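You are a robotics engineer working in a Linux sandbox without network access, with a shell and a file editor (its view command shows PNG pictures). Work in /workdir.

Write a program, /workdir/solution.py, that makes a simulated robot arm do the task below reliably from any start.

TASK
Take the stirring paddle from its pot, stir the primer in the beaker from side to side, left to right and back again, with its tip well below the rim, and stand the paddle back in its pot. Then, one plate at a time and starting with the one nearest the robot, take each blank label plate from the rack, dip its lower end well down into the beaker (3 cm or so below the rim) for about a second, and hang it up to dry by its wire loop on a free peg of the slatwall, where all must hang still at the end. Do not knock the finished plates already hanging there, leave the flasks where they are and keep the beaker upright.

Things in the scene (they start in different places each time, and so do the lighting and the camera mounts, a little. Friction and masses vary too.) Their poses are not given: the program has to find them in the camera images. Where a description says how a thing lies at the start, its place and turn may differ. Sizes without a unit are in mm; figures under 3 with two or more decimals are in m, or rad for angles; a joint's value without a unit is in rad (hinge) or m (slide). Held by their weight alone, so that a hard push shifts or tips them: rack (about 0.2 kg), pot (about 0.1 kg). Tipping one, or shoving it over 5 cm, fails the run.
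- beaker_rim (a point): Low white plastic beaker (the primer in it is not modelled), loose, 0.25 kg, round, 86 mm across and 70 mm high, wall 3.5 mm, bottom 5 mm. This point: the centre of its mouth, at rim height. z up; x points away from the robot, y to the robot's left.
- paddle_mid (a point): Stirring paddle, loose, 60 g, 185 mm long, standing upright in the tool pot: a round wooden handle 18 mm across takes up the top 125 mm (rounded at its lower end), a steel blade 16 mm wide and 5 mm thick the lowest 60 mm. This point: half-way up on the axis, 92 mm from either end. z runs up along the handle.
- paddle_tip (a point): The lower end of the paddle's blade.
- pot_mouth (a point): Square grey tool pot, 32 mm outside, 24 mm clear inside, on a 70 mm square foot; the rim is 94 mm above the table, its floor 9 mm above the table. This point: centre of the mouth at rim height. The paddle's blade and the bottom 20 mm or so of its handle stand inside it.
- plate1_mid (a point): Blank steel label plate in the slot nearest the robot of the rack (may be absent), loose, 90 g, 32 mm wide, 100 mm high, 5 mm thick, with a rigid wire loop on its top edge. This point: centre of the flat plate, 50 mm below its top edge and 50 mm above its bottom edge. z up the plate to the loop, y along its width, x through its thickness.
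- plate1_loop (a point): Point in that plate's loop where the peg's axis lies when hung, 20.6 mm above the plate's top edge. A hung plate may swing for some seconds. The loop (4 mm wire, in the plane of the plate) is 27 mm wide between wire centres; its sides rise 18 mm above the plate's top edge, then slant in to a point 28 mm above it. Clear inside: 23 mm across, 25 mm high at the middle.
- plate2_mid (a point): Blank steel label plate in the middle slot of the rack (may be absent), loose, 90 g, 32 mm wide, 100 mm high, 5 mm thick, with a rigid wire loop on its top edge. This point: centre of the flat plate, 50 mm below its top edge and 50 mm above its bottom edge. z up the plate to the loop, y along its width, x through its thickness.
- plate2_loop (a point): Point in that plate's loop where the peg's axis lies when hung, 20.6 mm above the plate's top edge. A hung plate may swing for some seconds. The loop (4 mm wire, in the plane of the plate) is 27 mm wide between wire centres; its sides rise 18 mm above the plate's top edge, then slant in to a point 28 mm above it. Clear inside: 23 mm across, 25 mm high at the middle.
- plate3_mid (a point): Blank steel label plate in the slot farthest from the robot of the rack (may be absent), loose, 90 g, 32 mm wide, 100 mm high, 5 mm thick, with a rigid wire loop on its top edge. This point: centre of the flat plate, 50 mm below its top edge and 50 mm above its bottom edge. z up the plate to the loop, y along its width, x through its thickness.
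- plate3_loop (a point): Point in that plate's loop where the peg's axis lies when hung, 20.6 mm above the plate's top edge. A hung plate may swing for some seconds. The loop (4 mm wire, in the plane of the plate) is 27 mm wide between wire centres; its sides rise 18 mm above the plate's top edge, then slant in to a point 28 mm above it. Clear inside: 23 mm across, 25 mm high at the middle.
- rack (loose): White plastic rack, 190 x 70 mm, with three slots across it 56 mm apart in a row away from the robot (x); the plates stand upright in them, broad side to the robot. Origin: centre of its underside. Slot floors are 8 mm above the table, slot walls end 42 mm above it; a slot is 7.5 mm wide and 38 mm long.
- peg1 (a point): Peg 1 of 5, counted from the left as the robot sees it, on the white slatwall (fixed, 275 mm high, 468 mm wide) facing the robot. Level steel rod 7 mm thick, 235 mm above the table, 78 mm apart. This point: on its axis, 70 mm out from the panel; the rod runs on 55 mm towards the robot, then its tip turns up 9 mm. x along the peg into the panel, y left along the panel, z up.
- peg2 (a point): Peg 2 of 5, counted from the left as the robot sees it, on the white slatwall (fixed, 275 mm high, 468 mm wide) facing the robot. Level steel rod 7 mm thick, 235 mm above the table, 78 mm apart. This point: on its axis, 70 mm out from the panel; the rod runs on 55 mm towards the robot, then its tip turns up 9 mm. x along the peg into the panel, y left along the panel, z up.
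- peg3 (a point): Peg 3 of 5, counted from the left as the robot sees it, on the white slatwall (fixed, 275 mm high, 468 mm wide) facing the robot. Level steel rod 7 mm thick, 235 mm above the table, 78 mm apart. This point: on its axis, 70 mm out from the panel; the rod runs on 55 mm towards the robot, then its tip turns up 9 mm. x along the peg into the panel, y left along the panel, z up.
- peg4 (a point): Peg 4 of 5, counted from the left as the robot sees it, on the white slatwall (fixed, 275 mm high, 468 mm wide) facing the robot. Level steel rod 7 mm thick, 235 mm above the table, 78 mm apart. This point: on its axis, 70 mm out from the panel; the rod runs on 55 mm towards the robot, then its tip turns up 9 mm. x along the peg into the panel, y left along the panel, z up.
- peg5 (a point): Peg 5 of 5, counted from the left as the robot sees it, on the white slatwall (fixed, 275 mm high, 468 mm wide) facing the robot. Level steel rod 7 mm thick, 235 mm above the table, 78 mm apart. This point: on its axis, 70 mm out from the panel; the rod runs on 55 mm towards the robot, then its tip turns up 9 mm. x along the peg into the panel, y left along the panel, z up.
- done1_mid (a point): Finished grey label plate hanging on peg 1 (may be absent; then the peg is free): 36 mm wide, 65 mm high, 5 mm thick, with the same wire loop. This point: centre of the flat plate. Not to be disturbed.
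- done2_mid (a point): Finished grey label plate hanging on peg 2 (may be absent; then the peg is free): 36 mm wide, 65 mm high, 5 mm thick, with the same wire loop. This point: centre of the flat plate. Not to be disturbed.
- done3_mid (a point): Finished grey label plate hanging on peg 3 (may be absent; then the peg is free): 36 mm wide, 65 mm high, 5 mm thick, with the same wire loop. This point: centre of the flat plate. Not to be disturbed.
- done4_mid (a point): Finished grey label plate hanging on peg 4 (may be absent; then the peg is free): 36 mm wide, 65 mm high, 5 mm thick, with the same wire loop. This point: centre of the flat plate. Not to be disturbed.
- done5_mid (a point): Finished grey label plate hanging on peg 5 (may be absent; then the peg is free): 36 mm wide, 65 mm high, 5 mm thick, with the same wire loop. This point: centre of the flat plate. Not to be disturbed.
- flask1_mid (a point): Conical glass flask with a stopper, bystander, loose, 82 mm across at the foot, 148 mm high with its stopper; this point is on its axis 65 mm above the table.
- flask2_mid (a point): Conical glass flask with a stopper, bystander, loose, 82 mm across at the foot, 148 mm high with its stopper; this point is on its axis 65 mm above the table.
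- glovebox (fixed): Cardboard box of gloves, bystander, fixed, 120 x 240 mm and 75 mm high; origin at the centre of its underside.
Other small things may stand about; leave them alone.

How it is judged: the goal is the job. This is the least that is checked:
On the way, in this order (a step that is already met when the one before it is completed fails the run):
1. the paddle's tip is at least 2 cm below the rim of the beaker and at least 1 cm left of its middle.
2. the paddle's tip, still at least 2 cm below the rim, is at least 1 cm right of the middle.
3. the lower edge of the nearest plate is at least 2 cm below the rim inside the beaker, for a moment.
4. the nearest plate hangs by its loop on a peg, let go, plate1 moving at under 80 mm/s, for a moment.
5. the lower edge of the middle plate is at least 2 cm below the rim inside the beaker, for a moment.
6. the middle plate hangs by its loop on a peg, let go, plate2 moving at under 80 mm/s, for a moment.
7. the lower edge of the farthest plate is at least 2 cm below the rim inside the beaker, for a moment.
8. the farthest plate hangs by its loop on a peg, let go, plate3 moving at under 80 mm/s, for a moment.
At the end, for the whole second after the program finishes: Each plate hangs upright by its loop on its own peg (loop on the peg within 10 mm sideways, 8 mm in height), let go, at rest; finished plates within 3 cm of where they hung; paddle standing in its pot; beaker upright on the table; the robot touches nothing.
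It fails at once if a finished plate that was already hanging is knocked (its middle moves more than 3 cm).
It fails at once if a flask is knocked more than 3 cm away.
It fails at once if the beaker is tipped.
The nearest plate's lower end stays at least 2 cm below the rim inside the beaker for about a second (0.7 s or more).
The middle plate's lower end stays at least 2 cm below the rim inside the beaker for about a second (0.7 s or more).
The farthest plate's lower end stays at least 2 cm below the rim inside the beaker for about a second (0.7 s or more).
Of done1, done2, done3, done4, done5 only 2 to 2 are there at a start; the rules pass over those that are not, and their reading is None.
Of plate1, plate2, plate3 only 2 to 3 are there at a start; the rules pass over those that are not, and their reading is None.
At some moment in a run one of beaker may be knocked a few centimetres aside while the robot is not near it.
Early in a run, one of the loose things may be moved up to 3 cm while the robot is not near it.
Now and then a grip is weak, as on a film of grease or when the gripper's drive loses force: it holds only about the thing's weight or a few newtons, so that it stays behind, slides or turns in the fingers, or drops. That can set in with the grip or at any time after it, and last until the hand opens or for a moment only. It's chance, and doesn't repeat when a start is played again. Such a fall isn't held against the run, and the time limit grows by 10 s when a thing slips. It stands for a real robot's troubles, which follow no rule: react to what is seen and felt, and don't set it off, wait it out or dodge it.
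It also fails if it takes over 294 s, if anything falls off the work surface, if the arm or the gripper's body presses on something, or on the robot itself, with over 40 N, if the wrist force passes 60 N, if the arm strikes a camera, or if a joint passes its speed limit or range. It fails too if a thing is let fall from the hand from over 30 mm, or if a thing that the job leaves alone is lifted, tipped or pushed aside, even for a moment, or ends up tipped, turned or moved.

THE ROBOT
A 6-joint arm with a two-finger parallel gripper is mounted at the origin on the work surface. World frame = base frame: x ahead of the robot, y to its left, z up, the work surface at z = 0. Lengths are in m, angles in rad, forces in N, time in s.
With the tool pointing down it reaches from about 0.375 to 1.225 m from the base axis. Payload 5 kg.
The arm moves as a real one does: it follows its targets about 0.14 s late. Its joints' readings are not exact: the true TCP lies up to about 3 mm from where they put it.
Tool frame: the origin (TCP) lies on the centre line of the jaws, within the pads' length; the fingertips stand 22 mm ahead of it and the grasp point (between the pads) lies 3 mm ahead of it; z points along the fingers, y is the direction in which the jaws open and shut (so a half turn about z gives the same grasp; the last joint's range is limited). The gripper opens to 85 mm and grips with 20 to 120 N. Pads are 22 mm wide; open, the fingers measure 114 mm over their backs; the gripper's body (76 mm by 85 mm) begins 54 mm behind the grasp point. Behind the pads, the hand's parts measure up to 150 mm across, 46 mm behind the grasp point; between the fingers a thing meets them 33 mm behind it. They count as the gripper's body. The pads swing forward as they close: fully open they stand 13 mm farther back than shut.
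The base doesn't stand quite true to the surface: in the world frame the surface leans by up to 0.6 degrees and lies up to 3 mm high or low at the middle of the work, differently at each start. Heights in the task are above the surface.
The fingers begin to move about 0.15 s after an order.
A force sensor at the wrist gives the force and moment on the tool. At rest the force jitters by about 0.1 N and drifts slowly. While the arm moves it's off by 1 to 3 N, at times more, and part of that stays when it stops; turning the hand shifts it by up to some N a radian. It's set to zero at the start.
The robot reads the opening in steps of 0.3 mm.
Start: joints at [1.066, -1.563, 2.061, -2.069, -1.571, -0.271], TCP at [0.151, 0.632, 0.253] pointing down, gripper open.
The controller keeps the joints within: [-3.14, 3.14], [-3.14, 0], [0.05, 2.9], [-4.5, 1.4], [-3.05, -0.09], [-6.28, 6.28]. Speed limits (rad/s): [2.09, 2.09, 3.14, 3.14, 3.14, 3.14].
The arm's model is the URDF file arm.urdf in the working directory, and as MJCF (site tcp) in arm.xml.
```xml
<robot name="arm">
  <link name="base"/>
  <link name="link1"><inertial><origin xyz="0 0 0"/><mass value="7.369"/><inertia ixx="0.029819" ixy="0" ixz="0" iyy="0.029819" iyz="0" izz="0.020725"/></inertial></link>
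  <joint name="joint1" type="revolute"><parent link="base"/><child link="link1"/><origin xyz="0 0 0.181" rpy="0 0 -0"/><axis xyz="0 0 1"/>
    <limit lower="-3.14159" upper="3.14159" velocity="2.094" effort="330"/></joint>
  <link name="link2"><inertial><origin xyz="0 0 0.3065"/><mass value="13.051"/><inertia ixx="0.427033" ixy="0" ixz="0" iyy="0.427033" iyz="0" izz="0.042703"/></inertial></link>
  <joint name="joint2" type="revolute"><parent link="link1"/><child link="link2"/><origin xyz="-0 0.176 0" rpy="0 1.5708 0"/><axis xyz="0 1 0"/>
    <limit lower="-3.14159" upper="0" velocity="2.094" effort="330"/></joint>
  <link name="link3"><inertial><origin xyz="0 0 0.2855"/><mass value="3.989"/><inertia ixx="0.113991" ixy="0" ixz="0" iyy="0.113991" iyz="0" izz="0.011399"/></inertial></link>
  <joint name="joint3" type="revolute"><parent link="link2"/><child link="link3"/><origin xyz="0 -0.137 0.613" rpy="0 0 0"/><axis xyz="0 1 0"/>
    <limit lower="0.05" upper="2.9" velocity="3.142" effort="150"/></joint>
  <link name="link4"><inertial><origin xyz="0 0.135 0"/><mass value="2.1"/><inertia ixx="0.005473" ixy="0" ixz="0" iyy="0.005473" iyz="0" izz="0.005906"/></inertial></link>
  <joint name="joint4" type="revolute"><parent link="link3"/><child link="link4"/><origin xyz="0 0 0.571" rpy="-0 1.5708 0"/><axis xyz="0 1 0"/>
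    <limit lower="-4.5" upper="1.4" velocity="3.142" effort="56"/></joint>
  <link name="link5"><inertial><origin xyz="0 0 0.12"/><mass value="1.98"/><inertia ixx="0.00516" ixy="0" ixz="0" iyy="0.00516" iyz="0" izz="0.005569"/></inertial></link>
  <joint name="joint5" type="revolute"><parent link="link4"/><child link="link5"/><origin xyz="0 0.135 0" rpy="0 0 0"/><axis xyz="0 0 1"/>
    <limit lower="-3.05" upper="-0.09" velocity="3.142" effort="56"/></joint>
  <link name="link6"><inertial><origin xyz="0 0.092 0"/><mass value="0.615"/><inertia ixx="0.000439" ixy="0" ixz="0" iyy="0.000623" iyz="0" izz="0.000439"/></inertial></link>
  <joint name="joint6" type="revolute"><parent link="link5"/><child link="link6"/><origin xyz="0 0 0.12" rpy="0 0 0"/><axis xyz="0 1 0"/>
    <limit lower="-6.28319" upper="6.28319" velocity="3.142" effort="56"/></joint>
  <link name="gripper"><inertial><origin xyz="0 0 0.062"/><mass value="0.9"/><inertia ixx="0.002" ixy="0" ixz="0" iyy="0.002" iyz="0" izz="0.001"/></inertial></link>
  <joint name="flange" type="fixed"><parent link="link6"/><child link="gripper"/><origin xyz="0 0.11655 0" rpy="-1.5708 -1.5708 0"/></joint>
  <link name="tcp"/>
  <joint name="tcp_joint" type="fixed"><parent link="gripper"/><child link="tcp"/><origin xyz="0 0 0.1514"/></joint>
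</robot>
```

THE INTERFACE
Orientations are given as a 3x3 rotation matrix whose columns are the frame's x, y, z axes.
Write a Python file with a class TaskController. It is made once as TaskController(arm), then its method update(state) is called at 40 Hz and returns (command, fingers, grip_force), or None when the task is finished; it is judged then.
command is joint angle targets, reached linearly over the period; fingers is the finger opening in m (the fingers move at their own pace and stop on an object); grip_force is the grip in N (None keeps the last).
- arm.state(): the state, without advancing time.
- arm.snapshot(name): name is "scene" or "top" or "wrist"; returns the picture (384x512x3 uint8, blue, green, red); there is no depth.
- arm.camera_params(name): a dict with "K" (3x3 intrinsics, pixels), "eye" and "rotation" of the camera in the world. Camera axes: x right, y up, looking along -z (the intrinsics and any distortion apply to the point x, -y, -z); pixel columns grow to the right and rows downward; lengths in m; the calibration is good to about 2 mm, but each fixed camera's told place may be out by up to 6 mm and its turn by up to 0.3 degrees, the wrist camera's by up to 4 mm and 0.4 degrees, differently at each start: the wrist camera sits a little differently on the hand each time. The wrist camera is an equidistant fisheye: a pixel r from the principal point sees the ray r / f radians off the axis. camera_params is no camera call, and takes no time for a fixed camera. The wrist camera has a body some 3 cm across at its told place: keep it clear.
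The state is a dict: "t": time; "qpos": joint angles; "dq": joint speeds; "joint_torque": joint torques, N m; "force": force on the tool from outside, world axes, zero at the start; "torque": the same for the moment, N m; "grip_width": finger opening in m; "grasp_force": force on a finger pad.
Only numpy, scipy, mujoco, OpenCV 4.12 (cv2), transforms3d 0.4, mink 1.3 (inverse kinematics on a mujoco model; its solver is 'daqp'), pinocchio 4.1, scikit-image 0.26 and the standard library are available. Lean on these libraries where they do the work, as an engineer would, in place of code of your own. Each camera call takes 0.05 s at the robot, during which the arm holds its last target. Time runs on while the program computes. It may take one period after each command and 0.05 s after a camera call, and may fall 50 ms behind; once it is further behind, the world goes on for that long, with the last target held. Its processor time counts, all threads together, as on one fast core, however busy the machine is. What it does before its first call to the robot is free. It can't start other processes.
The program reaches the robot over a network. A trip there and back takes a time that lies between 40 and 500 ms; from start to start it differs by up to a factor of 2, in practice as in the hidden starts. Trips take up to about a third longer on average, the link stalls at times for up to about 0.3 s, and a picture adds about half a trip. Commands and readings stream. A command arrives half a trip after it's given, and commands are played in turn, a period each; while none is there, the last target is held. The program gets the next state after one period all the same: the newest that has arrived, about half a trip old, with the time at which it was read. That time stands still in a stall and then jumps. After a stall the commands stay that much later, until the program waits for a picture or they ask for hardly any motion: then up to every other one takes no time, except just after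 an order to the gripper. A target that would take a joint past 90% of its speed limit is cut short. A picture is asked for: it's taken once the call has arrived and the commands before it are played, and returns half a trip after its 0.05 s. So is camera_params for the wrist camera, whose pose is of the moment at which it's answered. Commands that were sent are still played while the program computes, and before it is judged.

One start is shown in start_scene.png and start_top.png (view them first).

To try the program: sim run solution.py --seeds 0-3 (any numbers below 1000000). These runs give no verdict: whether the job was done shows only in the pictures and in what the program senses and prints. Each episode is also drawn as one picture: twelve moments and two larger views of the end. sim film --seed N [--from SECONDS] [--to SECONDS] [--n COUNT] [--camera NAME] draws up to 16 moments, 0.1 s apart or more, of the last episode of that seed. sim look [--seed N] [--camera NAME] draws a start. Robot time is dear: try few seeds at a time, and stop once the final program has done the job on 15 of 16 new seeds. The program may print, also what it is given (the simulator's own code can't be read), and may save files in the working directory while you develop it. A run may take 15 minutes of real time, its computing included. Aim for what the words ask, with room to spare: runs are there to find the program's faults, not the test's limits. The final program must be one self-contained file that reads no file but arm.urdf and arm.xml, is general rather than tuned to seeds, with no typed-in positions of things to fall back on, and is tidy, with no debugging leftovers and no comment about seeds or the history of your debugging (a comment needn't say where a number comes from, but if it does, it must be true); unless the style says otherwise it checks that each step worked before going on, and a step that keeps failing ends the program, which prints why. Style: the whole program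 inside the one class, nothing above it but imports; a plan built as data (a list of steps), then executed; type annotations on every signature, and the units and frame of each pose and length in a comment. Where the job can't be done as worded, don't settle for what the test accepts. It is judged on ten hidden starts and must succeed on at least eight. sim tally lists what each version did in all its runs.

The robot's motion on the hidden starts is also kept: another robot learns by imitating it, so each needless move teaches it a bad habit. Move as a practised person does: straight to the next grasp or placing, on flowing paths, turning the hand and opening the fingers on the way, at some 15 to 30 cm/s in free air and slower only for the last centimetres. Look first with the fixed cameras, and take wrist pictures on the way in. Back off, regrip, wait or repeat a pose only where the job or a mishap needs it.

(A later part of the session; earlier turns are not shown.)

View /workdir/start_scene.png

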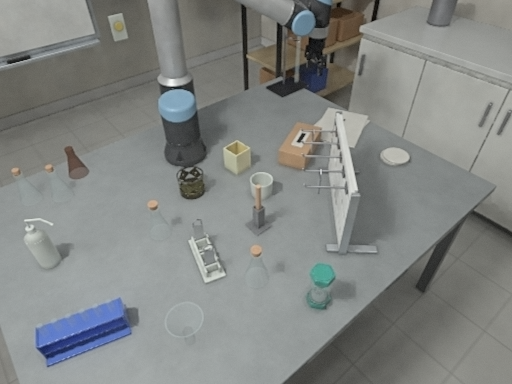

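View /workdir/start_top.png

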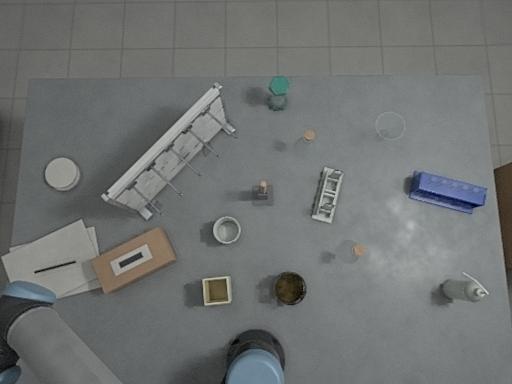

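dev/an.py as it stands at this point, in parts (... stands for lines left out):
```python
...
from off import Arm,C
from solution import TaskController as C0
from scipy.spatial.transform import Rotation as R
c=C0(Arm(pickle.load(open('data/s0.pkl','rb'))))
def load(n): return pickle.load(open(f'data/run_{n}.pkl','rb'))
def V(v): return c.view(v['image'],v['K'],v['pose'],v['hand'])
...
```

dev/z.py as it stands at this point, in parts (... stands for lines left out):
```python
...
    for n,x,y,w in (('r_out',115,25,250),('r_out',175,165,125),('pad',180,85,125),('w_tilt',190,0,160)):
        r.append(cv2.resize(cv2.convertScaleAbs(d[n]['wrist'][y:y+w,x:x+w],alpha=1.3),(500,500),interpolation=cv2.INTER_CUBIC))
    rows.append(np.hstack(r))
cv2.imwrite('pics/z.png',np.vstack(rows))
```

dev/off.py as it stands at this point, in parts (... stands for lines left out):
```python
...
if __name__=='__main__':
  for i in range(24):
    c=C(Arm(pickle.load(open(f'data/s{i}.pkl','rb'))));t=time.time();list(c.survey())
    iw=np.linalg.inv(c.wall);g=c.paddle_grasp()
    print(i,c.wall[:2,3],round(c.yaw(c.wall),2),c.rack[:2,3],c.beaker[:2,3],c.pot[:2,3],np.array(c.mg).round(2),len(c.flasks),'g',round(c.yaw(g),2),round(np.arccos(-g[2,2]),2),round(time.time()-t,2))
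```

```bash
cd /workdir/dev; python - <<'E'
from ed import Ed
e=Ed()
# turning without winding up
e.between("        profile = np.c_[","    def uprights(",'''        corners = sorted(ConvexHull(np.c_[np.r_[share, 0, 1], np.r_[heights, -1, -1]]).vertices)[:-2]
        lifts = np.interp(share, share[corners], heights[corners]) - track[:, 2]
        # The hand turns the way that keeps the last joint near the middle of its range.
        first, last = (np.arctan2(pose[0, 1], -pose[1, 1]) for pose in (start, goal))
        first += 2 * np.pi * round((self.solver.q[0] - self.solver.q[5] - first) / (2 * np.pi))
        tilting = Slerp([0, 1], Rotation.from_matrix([start[:3, :3], (self.pose(rz=first - last) @ goal)[:3, :3]]))
        poses = np.tile(np.eye(4), (len(share), 1, 1))
        poses[:, :3, :3] = (Rotation.from_rotvec(np.outer(share, (0, 0, last - first))) * tilting(share)).as_matrix()
        poses[:, :3, 3] = start[:3, 3] + np.outer(share, (goal - start)[:3, 3]) + np.outer(lifts, (0, 0, 1))
        yield from self.move(*[(pose, self.FAST) for pose in (*poses, goal)], settle=settle)

''')
e.r("angles / self.TURN_SPEED), self.PERIOD)","angles / self.TURN_SPEED), 0.001)")
e.r('''        backwards = poses[0][:2, 0] @ poses[0][:2, 3] < 0  # the camera faces the base: the last joint could wind up
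        return 1000 * backwards + 100''','''        return 100''')
e.r('''        balls = np.vstack([balls, [(x, y, z, radius) for x, y, top, radius in self.uprights(ignored)
                                   for z in np.arange(top - radius / 2, 0, -0.03)]])''','''        standing = [(x + (radius - 0.006) * np.cos(angle), y + (radius - 0.006) * np.sin(angle), z, 0.006)
                    for x, y, top, radius in self.uprights(ignored) for z in np.arange(top - 0.006, 0.02, -0.025)
                    for angle in np.linspace(0, 2 * np.pi, round(300 * radius), endpoint=False)]
        balls = np.vstack([balls, standing])
        balls = balls[np.linalg.norm(balls[:, :2] - poses[0][:2, 3], axis=1) < 0.4]''')
e.r("(gaps.min(axis=1) - balls[:, 3]).min())","(gaps.min(axis=1) - balls[:, 3]).min(initial=np.inf))")
# width checks
e.r("abs(widths[-1] - thing.width) > 0.004","abs(widths[-1] - thing.width) > 0.007")
e.r("        self.load = thing\n","        self.load, self.gripped_width = thing, widths[-1]\n")
e.r("< self.load.width - 0.006","< self.gripped_width - 0.005")
# general yaw choice
e.between("        def rim() -> np.ndarray:","        for extra in",'''        def rim() -> np.ndarray:
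            return self.best_turn(self.beaker[:3, 3], (-self.DEPTH, 0.0, 0.04))

''')
e.r("    def stand_off(",'''    def best_turn(self, point: np.ndarray, lifts: Sequence[float]) -> np.ndarray:
        """The load's upright pose at a world point, turned as little as gives the hand room at these lifts (m) above it."""
        now = self.yaw(self.target @ self.load.held)
        return self.placed(point, now + min(np.arange(-15, 16) * 0.2, key=lambda turn: abs(turn) + self.crowding(
            [self.holding(self.placed(point + (0, 0, lift), now + turn)) for lift in lifts], self.load.width + 0.015, self.load)))

    def stand_off(''')
e.r("0.09 * abs(self.load.held[0, 2])","0.09 * self.load.held[0, 2]")
e.between("        yaw = self.yaw(self.paddle_grasp())","        view = self.wrist_view()\n        self.see_load(view)\n        pot",'''        def stand() -> np.ndarray:
            return self.best_turn(self.pot[:3, 3] + (0, 0, self.POT_FLOOR), (0.0, 0.03, 0.06, 0.09))

        entry = self.POT_RIM - self.POT_FLOOR
        yield from self.travel(self.holding(stand() @ self.pose(-self.stand_off(), 0, entry + 0.04)))
''')
e.r('''        stand = self.placed(pot[:3, 3] + (0, 0, self.POT_FLOOR), yaw)
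        seated, entry = self.holding(stand), self.POT_RIM - self.POT_FLOOR
''','''        paddle.pose = stand()
        # The camera judges depth worst, so that is the direction in which a repeated try aims off.
        seated = self.holding(paddle.pose @ self.pose(0.005 * (0, 1, -1, 2, -2, 0)[self.attempt]))
''')
e.r("        paddle.pose, paddle.done = stand, True\n","        paddle.done = True\n")
e.r("            description, action, thing = steps[index]\n","            description, action, thing = steps[index]\n            self.attempt = failures[index]\n")
e.r("point = self.paddle.pose[:3, 3] + (0, 0, self.paddle.grip_at)","point = stand + (0, 0, self.paddle.grip_at)")
e.r('''    def paddle_grasp(self) -> np.ndarray:
        """The plainest TCP pose on the standing paddle that''','''    def paddle_grasp(self, stand: np.ndarray) -> np.ndarray:
        """The plainest TCP pose on the paddle standing at a world point (m) that''')
e.r('''        grasp = self.paddle_grasp()
        yield from self.travel(self.raised(grasp @ self.pose(-0.015), 0.075))
        view = self.wrist_view()
        guess = self.placed(self.pot[:3, 3] + (0, 0, self.POT_FLOOR), self.yaw(grasp))
''','''        floor = self.pot[:3, 3] + (0, 0, self.POT_FLOOR)
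        grasp = self.paddle_grasp(floor)
        yield from self.travel(self.raised(grasp @ self.pose(-0.015), 0.075))
        view = self.wrist_view()
        guess = self.placed(floor, self.yaw(grasp))
''')
e.r("        grasp = self.paddle_grasp()\n        paddle.pose","        grasp = self.paddle_grasp(stand[:3, 3])\n        paddle.pose")
e.r("        self.paddle.pose = self.pot @ self.pose(z=self.POT_FLOOR)\n","")
e.r('''        thing = self.load
        source =''','''        thing = self.load
        if thing.held[0, 2] < -0.2:  # seen from the side, a turn in the jaws does not show
            return
        source =''')
e.between("    def retrieve(","    @staticmethod\n    def facing",'''    def retrieve(self, thing: SimpleNamespace) -> Iterator[None]:
        """Finds a dropped thing and gets a grip on it with which the job can go on.

        What is hemmed in is first moved to open table; a plate that lies too flat is first leant in the beaker.
        """
        for _ in range(6):
            self.fingers = thing.width + self.PLAY
            yield from self.search(thing)
            if abs(thing.pose[2, 1]) > 0.7:
                yield from self.tip_over(thing)
                continue
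            way, _ = self.rescue_way(thing)
            yield from self.travel(way[0], settle=False)
            yield from self.move((way[1], self.FAST), (way[2], self.NEAR))
            self.way_out = [(way[1], self.NEAR), (way[0], self.FAST)]
            thing.pose, score = self.fit_fallen(self.wrist_view(), thing, thing.pose)
            self.require(score > 0.35, f"the {thing.name} is not where it seemed to lie")
            way, then = self.rescue_way(thing, way[-1])
            grasp, flat = way[-1], thing.pose[2, 2] < 0.3
            if thing.pose[:3, 1] @ grasp[:3, 1] > 0:  # its x must point to the camera's side
                thing.pose = thing.pose @ self.pose(rz=np.pi)
            self.way_out = []
            yield from self.move((self.raised(grasp, 0.03), self.NEAR), (self.raised(grasp, 0.012), self.SLOW),
                                 (self.raised(grasp, 0.006), 0.02), limit=6.0)
            by_touch = flat and thing is not self.paddle  # a flat plate leaves the fingertips no room for error
            if (yield from self.move((self.raised(grasp, -0.005), self.CREEP) if by_touch else (grasp, self.TOUCH), limit=2.0)):
                yield from self.move((self.raised(self.target, 0.0015), self.SLOW))  # the pads swing forward as they close
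            yield from self.grip(thing, self.FIRM_GRIP if flat or then else self.GRIP)
            self.way_out = [(self.raised(self.target, 0.015), self.SLOW), (way[1], self.NEAR), (way[0], self.FAST)]
            if then is None:
                return
            yield from then(thing)
        raise self.StepFailed(f"the {thing.name} cannot be gripped as the job needs")

    def search(self, thing: SimpleNamespace) -> Iterator[None]:
        """Looks down round the place of the loss until the thing is seen clearly, or takes the best of all looks."""
        here = self.placed(thing.lost, np.arctan2(thing.lost[1], thing.lost[0]))
        places = [self.apply(here, np.array((x, y, 0))) for x, y in ((0, 0), (0, 0.15), (0, -0.15), (0.12, 0), (-0.12, 0))]
        if 0.05 < np.linalg.norm(thing.lost[:2] - self.beaker[:2, 3]) < 0.25:
            places.insert(1, self.beaker[:3, 3])
        best = 0.0
        for x, y, _ in places:
            above = self.pose(rz=np.arctan2(y, x)) @ self.pose(max(np.hypot(x, y) - 0.04, 0.36), 0, self.HIGH)
            self.way_out = self.way_out or [(self.raised(self.target, max(self.HIGH - 0.02 - self.target[2, 3], 0)), self.FAST)]
            yield from self.travel(self.tool(above))
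            pose, score = self.spot_fallen(self.wrist_view(), thing)
            if score > best:
                thing.pose, best = pose, score
            if best > (0.7 if thing is self.paddle else 0.45):
                break
        self.require(best > (0.55 if thing is self.paddle else 0.38), f"the dropped {thing.name} is nowhere in sight")
        thing.lost = self.apply(thing.pose, np.array((0, 0, 0.05)))

    def spot_fallen(self, view: SimpleNamespace, thing: SimpleNamespace) -> tuple[np.ndarray, float]:
        """The likeliest pose of the thing, leaning in the beaker or lying on the table, in a view from above; and its score."""
        beaker, score = self.fit(view, self.edges["beaker"], self.beaker, (0.05, 0.05, 0, 0, 0, 0), samples=3000)
        if score > 0.35:
            self.beaker = beaker
        source, edges = self.wood_view(view) if thing is self.paddle else view, self.edges[f"fallen {thing.name}"]
        fingertips = int(self.project(view, self.apply(view.hand, np.array((0.011, 0, 0.025))))[1])  # picture row
        for field in source.fields:
            field[fingertips:] = 0
        centre = self.apply(view.hand, np.array((0.04, 0, 0)))
        families = [np.array([self.leaning(thing, azimuth, lean) for azimuth in np.arange(0, 2 * np.pi, 0.1)
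                              for lean in np.arange(0.15, 0.95, 0.06)])]
        if thing is self.paddle:
            families += [self.lying(centre, 0.009, 0.122, 0.0)]
        else:
            families += [self.lying(centre, 0.0025, 0.065, 0.0)] + [self.lying(centre, 0.016, 0.065, roll) for roll in (-np.pi / 2, np.pi / 2)]
        poses = [self.fit_fallen(view, thing, guess)[0] for family in families
                 for guess in self.likeliest(source, edges, family[self.facing(view, family) > 0.25])]
        scores = [self.score(source, edges, pose) * (self.facing(view, pose) > 0.2) for pose in poses]
        pose = poses[np.argmax(scores)]
        if thing is self.paddle and pose[2, 2] < 0.3:  # the handle looks the same from both ends
            blades = [self.edges["blade"] * np.r_[1, share, np.ones(8)] for share in (0.4, 0.7, 1.0)]
            pose = max((pose, pose @ self.pose(z=0.245, rx=np.pi)), key=lambda end: max(self.score(view, blade, end) for blade in blades))
        return pose, max(scores)

''')
e.between("    def lying(","    def likeliest(",'''    def lying(self, centre: np.ndarray, height: float, middle: float, roll: float) -> np.ndarray:
        """Poses on the free table all round a world point, of a thing whose point z = `middle` lies at `height` (m).

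        At no `roll` (rad) its x points up.
        """
        steps = np.arange(-0.17, 0.17, 0.005)
        spots = np.array([(x, y, 0) for x in steps for y in steps]) + (*centre[:2], self.pot[2, 3])
        on_rack = (abs(self.apply(np.linalg.inv(self.rack), spots)[:, :2]) < (0.105, 0.045)).all(axis=1)
        x, y, _ = self.apply(np.linalg.inv(self.wall), spots).T
        in_wall = (x > 0.045) & (abs(y) < 0.27)
        spots = spots[~on_rack & ~in_wall & (np.linalg.norm(spots[:, :2] - self.beaker[:2, 3], axis=1) > 0.05)]
        turned = np.array([self.pose(z=height, rz=yaw) @ self.pose(ry=-np.pi / 2) @ self.pose(z=-middle, rz=roll)
                           for yaw in np.arange(0, 2 * np.pi, 0.1)])
        poses = np.repeat(turned[None], len(spots), axis=0)
        poses[..., :3, 3] += spots[:, None]
        return poses.reshape(-1, 4, 4)

''')
e.r('''        edges, scores = edges[::len(edges) // 25], []
''','''        if len(poses) == 0:
            return []
        edges, scores = edges[::len(edges) // 25], []
''')
e.r('''        scores, best = np.concatenate(scores), []
        for _ in range(8):
            best.append(poses[scores.argmax()])
            scores[np.linalg.norm((poses - best[-1])[:, :3, 3] + 0.04 * (poses - best[-1])[:, :3, 2], axis=1) < 0.012] = -np.inf
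        return best
''','''        poses, best = poses[np.argsort(-np.concatenate(scores))[:2000]], []
        while len(poses) and len(best) < 7:
            best.append(poses[0])
            poses = poses[np.linalg.norm((poses - poses[0])[:, :3, 2:] * (0.1, 1), axis=(1, 2)) > 0.018]
        return best
''')
e.r("        if guess[2, 0] < 0:\n","        if self.facing(view, guess) < 0:\n")
e.r("        reach = (0.002, 0.008, 0.01, 0.12, 0.02, 0) if guess[2, 2] < 0.3 else (0.004, 0.008, 0.005, 0.15, 0.08, twist)\n",
'''        if guess[2, 2] > 0.3:
            reach = (0.004, 0.008, 0.005, 0.15, 0.08, twist)
        elif abs(guess[2, 1]) > 0.7:
            reach = (0.008, 0.002, 0.01, 0, 0.12, 0)
        else:
            reach = (0.002, 0.008, 0.01, 0.12, 0.02, 0)
''')
e.between("        floor = thing.pose[2, 3] - thickness","        cost, _, way, then",'''        # The fingertips stay above this z, m.
        floor = thing.pose[2, 3] - (0.004 if thing is self.paddle else 0.0025) if flat else self.beaker[2, 3] + 0.002
        length = self.PADDLE_LENGTH if thing is self.paddle else 0.13
        ends = self.apply(np.linalg.inv(self.wall) @ thing.pose, np.array([(0, 0, 0), (0, 0, length)]))  # wall frame
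        under_pegs = flat and ((ends[:, 0] > -0.085) & (abs(ends[:, 1]) < 0.25)).any()
        # Grips as (z on the thing in m, the hand's tilt from its axis towards the vertical in rad, what follows, cost).
        if thing is self.paddle:
            grips = [(0.165, tilt, None, 2 * tilt) for tilt in (0.0, 0.15, 0.35, 0.55, 0.8)]
        elif flat:
            grips = [(z, tilt, self.lean_in_beaker, 5 + tilt) for z in (0.085, 0.07) for tilt in (0.8, 1.05, 1.22)]
        else:
            grips = [(thing.grip_at, 0.0, None, 0)] + [(z, tilt, self.lean_in_beaker, 8) for z in (0.102, 0.11) for tilt in (0.4, 0.8)]
        if flat:
            grips += [(z, tilt, self.lay_in_the_open, 14) for z in length * np.array((0.12, 0.4, 0.65)) for tilt in np.linspace(0.77, 2.37, 9)]
        options = []
        for z, tilt, then, cost in grips:
            for flip, side in ((0.0, -1), (np.pi, 1)):
                grasp = self.tool(thing.pose @ self.pose(z=z, rz=flip), side * tilt * np.sign(thing.pose[2, 0]))
                lowest = self.apply(grasp, np.array([(x, 0, 0.022) for x in (-0.011, 0.011)]))[:, 2].min()
                back = max(floor - lowest, 0) / max(-grasp[2, 2], 0.1)
                if -grasp[2, 2] > 0.68 and back < (0.03 if flat else 0.02 if then else 0.008):
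                    way = self.way_in(grasp @ self.pose(z=-back), under_pegs)
                    if like is None:  # the look on the way in must not see the thing end on
                        unfit = 20 * (abs(self.facing((way[2] @ self.mount)[:3, 3], thing.pose)) < 0.2)
                    else:
                        unfit = 100 * max(np.linalg.norm((grasp - like)[:3, :3]) - 0.35, 0)
                    options.append((cost + self.way_cost(way, thing), unfit, way, then))
''')
e.r("        thickness = 0.018 if thing is self.paddle else 0.005\n","")
e.r("cost < (28 if like is None else 35)","cost < (30 if like is None else 37)")
e.r('''    def facing(view: SimpleNamespace, poses: np.ndarray) -> np.ndarray:
        """How squarely the camera sees''','''    def facing(eye: np.ndarray, poses: np.ndarray) -> np.ndarray:
        """How squarely a camera at a world point sees''')
e.r("sight = view.pose[:3, 3] - poses","sight = eye - poses")
e.s=e.s.replace("self.facing(view,","self.facing(view.pose[:3, 3],")
e.r("    def lay_in_the_open(",'''    def tip_over(self, plate: SimpleNamespace) -> Iterator[None]:
        """Pushes a plate that has landed on its long edge over with the fingertips, to the side with more room."""
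        middle = self.apply(plate.pose, np.array((0, 0, 0.055))) + (0, 0, 0.024)
        sides = [self.placed(middle, self.yaw(plate.pose) + turn) for turn in (0, np.pi)]
        things = np.array(self.uprights(plate))
        side = max(sides, key=lambda side: (np.linalg.norm(things[:, :2] - (side @ self.pose(0.03))[:2, 3], axis=1) - things[:, 3]).min())
        ways = [self.way_in(self.tool(side @ self.pose(-0.024, rz=flip)), False) for flip in (0, np.pi)]
        way = min(ways, key=lambda way: self.way_cost(way, plate))
        self.require(self.way_cost(way, plate) < 16, "there is no room for the hand where the plate stands")
        self.fingers = 0.0
        yield from self.travel(way[0], settle=False)
        yield from self.move((way[1], self.FAST), (way[3], self.SLOW), (self.pose(*0.026 * side[:3, 0]) @ way[3], 0.04), limit=6.0)
        self.way_out = [(way[1], self.NEAR), (way[0], self.FAST)]

    def lay_in_the_open(''')
e.r('''        yield from self.move((above, self.FAST), (self.raised(hand, 0.07), self.FAST), (self.raised(hand, 0.015), self.SLOW),
                             (self.raised(hand, 0.006), 0.02))
''','''        yield from self.travel(above, settle=False)
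        yield from self.move((self.raised(hand, 0.07), self.FAST), (self.raised(hand, 0.015), self.SLOW), (self.raised(hand, 0.006), 0.02))
''')
e.r("(self.raised(hand, 0.002), self.CREEP)","(self.raised(hand, -0.002), self.CREEP)")
e.r("side * 1.15 * np.sign","side * (0.8 if thing is self.paddle else 1.15) * np.sign")
e.r("z=1.4 * middle","z=0.165 if thing is self.paddle else 0.085")
e.r("self.raised(self.tool(pose @","self.raised(self.tool(pose @")
e.r("self.leaning(thing, azimuth, 0.36)","self.leaning(thing, azimuth, 0.3)")
e.r("for z in (0, 0.05, 0.1)], thing.width, thing)","for z in (0, 0.05, 0.1, 0.2)], thing.width + self.PLAY, thing)")
e.save()
E
cd ..; cat > dev/t.py <<'E'
from an import *
import time,types
def state(L):
    k=C0(Arm(pickle.load(open('data/s0.pkl','rb'))));vs=[V(v) for v in L['views'][:2]]
    for v in vs: v.wanted=1-k.cardboard(v)
    _,k.flasks=k.spot_paddle_and_flasks(vs);k.overview=vs[0]
    g=lambda n,i=0:[f['pose'] for f in L['fits'] if f['name']==n][i]
    k.wall=max([f for f in L['fits'] if f['name']=='pegs' and f['view']==3],key=lambda f:f['score'])['pose'];k.pot=g('pot');k.beaker=g('beaker');k.beaker[2,3]=.07+k.pot[2,3]
    try:k.rack=g('rack')
    except IndexError:k.rack=k.spot_rack(vs)
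    k.free=list(np.argsort([f['score'] for f in L['fits'] if f['name']=='finished'])[:3]);v=L['views'][4];k.mount=np.linalg.inv(v['hand'])@v['pose'];return k
if __name__=='__main__':
  ims=[]
  for n,idx,pad in((219519772,[6],1),(219592580,[6,12],1),(219519780,[9,10],0),(219519950,[9],0),(219602382,[8,9,10,11],0),(219519673,[8,10,12,14],0),(219316981,[10,17],0)):
    L=load(n);k=state(L);th=k.paddle if pad else k.plates[0]
    for i in idx:
        v=V(L['views'][i]);t=time.time();th.pose,q=k.spot_fallen(v,th);t1=time.time()
        try: w,then=k.rescue_way(th);r=(getattr(then,'__name__',None),round(k.way_cost(w,th),1),'slant %.2f'%np.arccos(-w[0][2,2]),'tilt %.2f'%np.arcsin((np.linalg.inv(w[3])@th.pose)[0,2]))
        except Exception as ex: r=repr(ex)
        print(n,i,round(q,2),th.pose[:3,3],th.pose[2,:3],r,round(t1-t,1),round(time.time()-t1,1))
        im=L['views'][i]['image'].copy();over(im,v,k.edges['fallen '+th.name],th.pose);ims.append(im)
  cv2.imwrite('pics/z.png',np.vstack([np.hstack(ims[j:j+4]) for j in range(0,16,4)]))
E
sed -i 's/g=c.paddle_grasp()/g=c.paddle_grasp(c.pot[:3,3]+(0,0,.009))/' dev/off.py; python dev/t.py
```

View /workdir/pics/z.png

```text
219519772 6 0.9 [0.409 0.02  0.012] [ 0.807 -0.096  0.583] StepFailed('there is no room for the hand where the paddle lies') 2.4 0.0
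219592580 6 0.83 [0.423 0.009 0.009] [ 0.794 -0.039  0.606] (None, np.float64(0.8), 'slant 0.77', 'tilt -0.15') 2.2 0.0
219592580 12 0.83 [ 0.403 -0.075  0.008] [0.77  0.138 0.623] (None, np.float64(0.4), 'slant 0.37', 'tilt -0.55') 2.3 0.0
219519780 9 0.44 [0.592 0.225 0.013] [ 0. -1.  0.] StepFailed('there is no room for the hand where the plate lies') 2.8 0.0
219519780 10 0.45 [0.745 0.093 0.013] [ 0. -1.  0.] StepFailed('there is no room for the hand where the plate lies') 1.5 0.0
219519950 9 0.65 [ 0.546  0.204 -0.001] [ 1.    -0.     0.002] ('lay_in_the_open', np.float64(0.4), 'slant 0.40', 'tilt -1.17') 2.3 0.2
219602382 8 0.28 [ 0.481 -0.553  0.002] [ 1. -0.  0.] ('lean_in_beaker', np.float64(0.5), 'slant 0.35', 'tilt -1.22') 3.3 0.2
219602382 9 0.61 [ 0.479 -0.429  0.015] [0. 1. 0.] StepFailed('there is no room for the hand where the plate lies') 2.9 0.0
219602382 10 0.57 [ 0.479 -0.328  0.016] [0. 1. 0.] StepFailed('there is no room for the hand where the plate lies') 2.5 0.0
219602382 11 0.56 [ 0.608 -0.427  0.015] [0. 1. 0.] StepFailed('there is no room for the hand where the plate lies') 2.2 0.0
219519673 8 0.6 [ 0.464 -0.258  0.012] [0. 1. 0.] StepFailed('there is no room for the hand where the plate lies') 2.4 0.0
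219519673 10 0.54 [ 0.46  -0.191 -0.002] [1.    0.    0.001] ('lean_in_beaker', np.float64(0.5), 'slant 0.52', 'tilt -1.05') 2.3 0.2
219519673 12 0.56 [0.506 0.029 0.003] [0.705 0.004 0.709] ('lean_in_beaker', np.float64(9.7), 'slant 0.38', 'tilt -0.40') 2.3 0.0
219519673 14 0.47 [0.483 0.057 0.003] [0.359 0.007 0.933] (None, np.float64(8.6), 'slant 0.37', 'tilt -0.00') 2.3 0.0
219316981 10 0.58 [0.78  0.137 0.013] [ 0. -1.  0.] StepFailed('there is no room for the hand where the plate lies') 2.9 0.0
219316981 17 0.62 [ 0.551  0.143 -0.002] [ 1.    -0.     0.003] ('lay_in_the_open', np.float64(0.4), 'slant 0.40', 'tilt -1.17') 2.1 0.2
```

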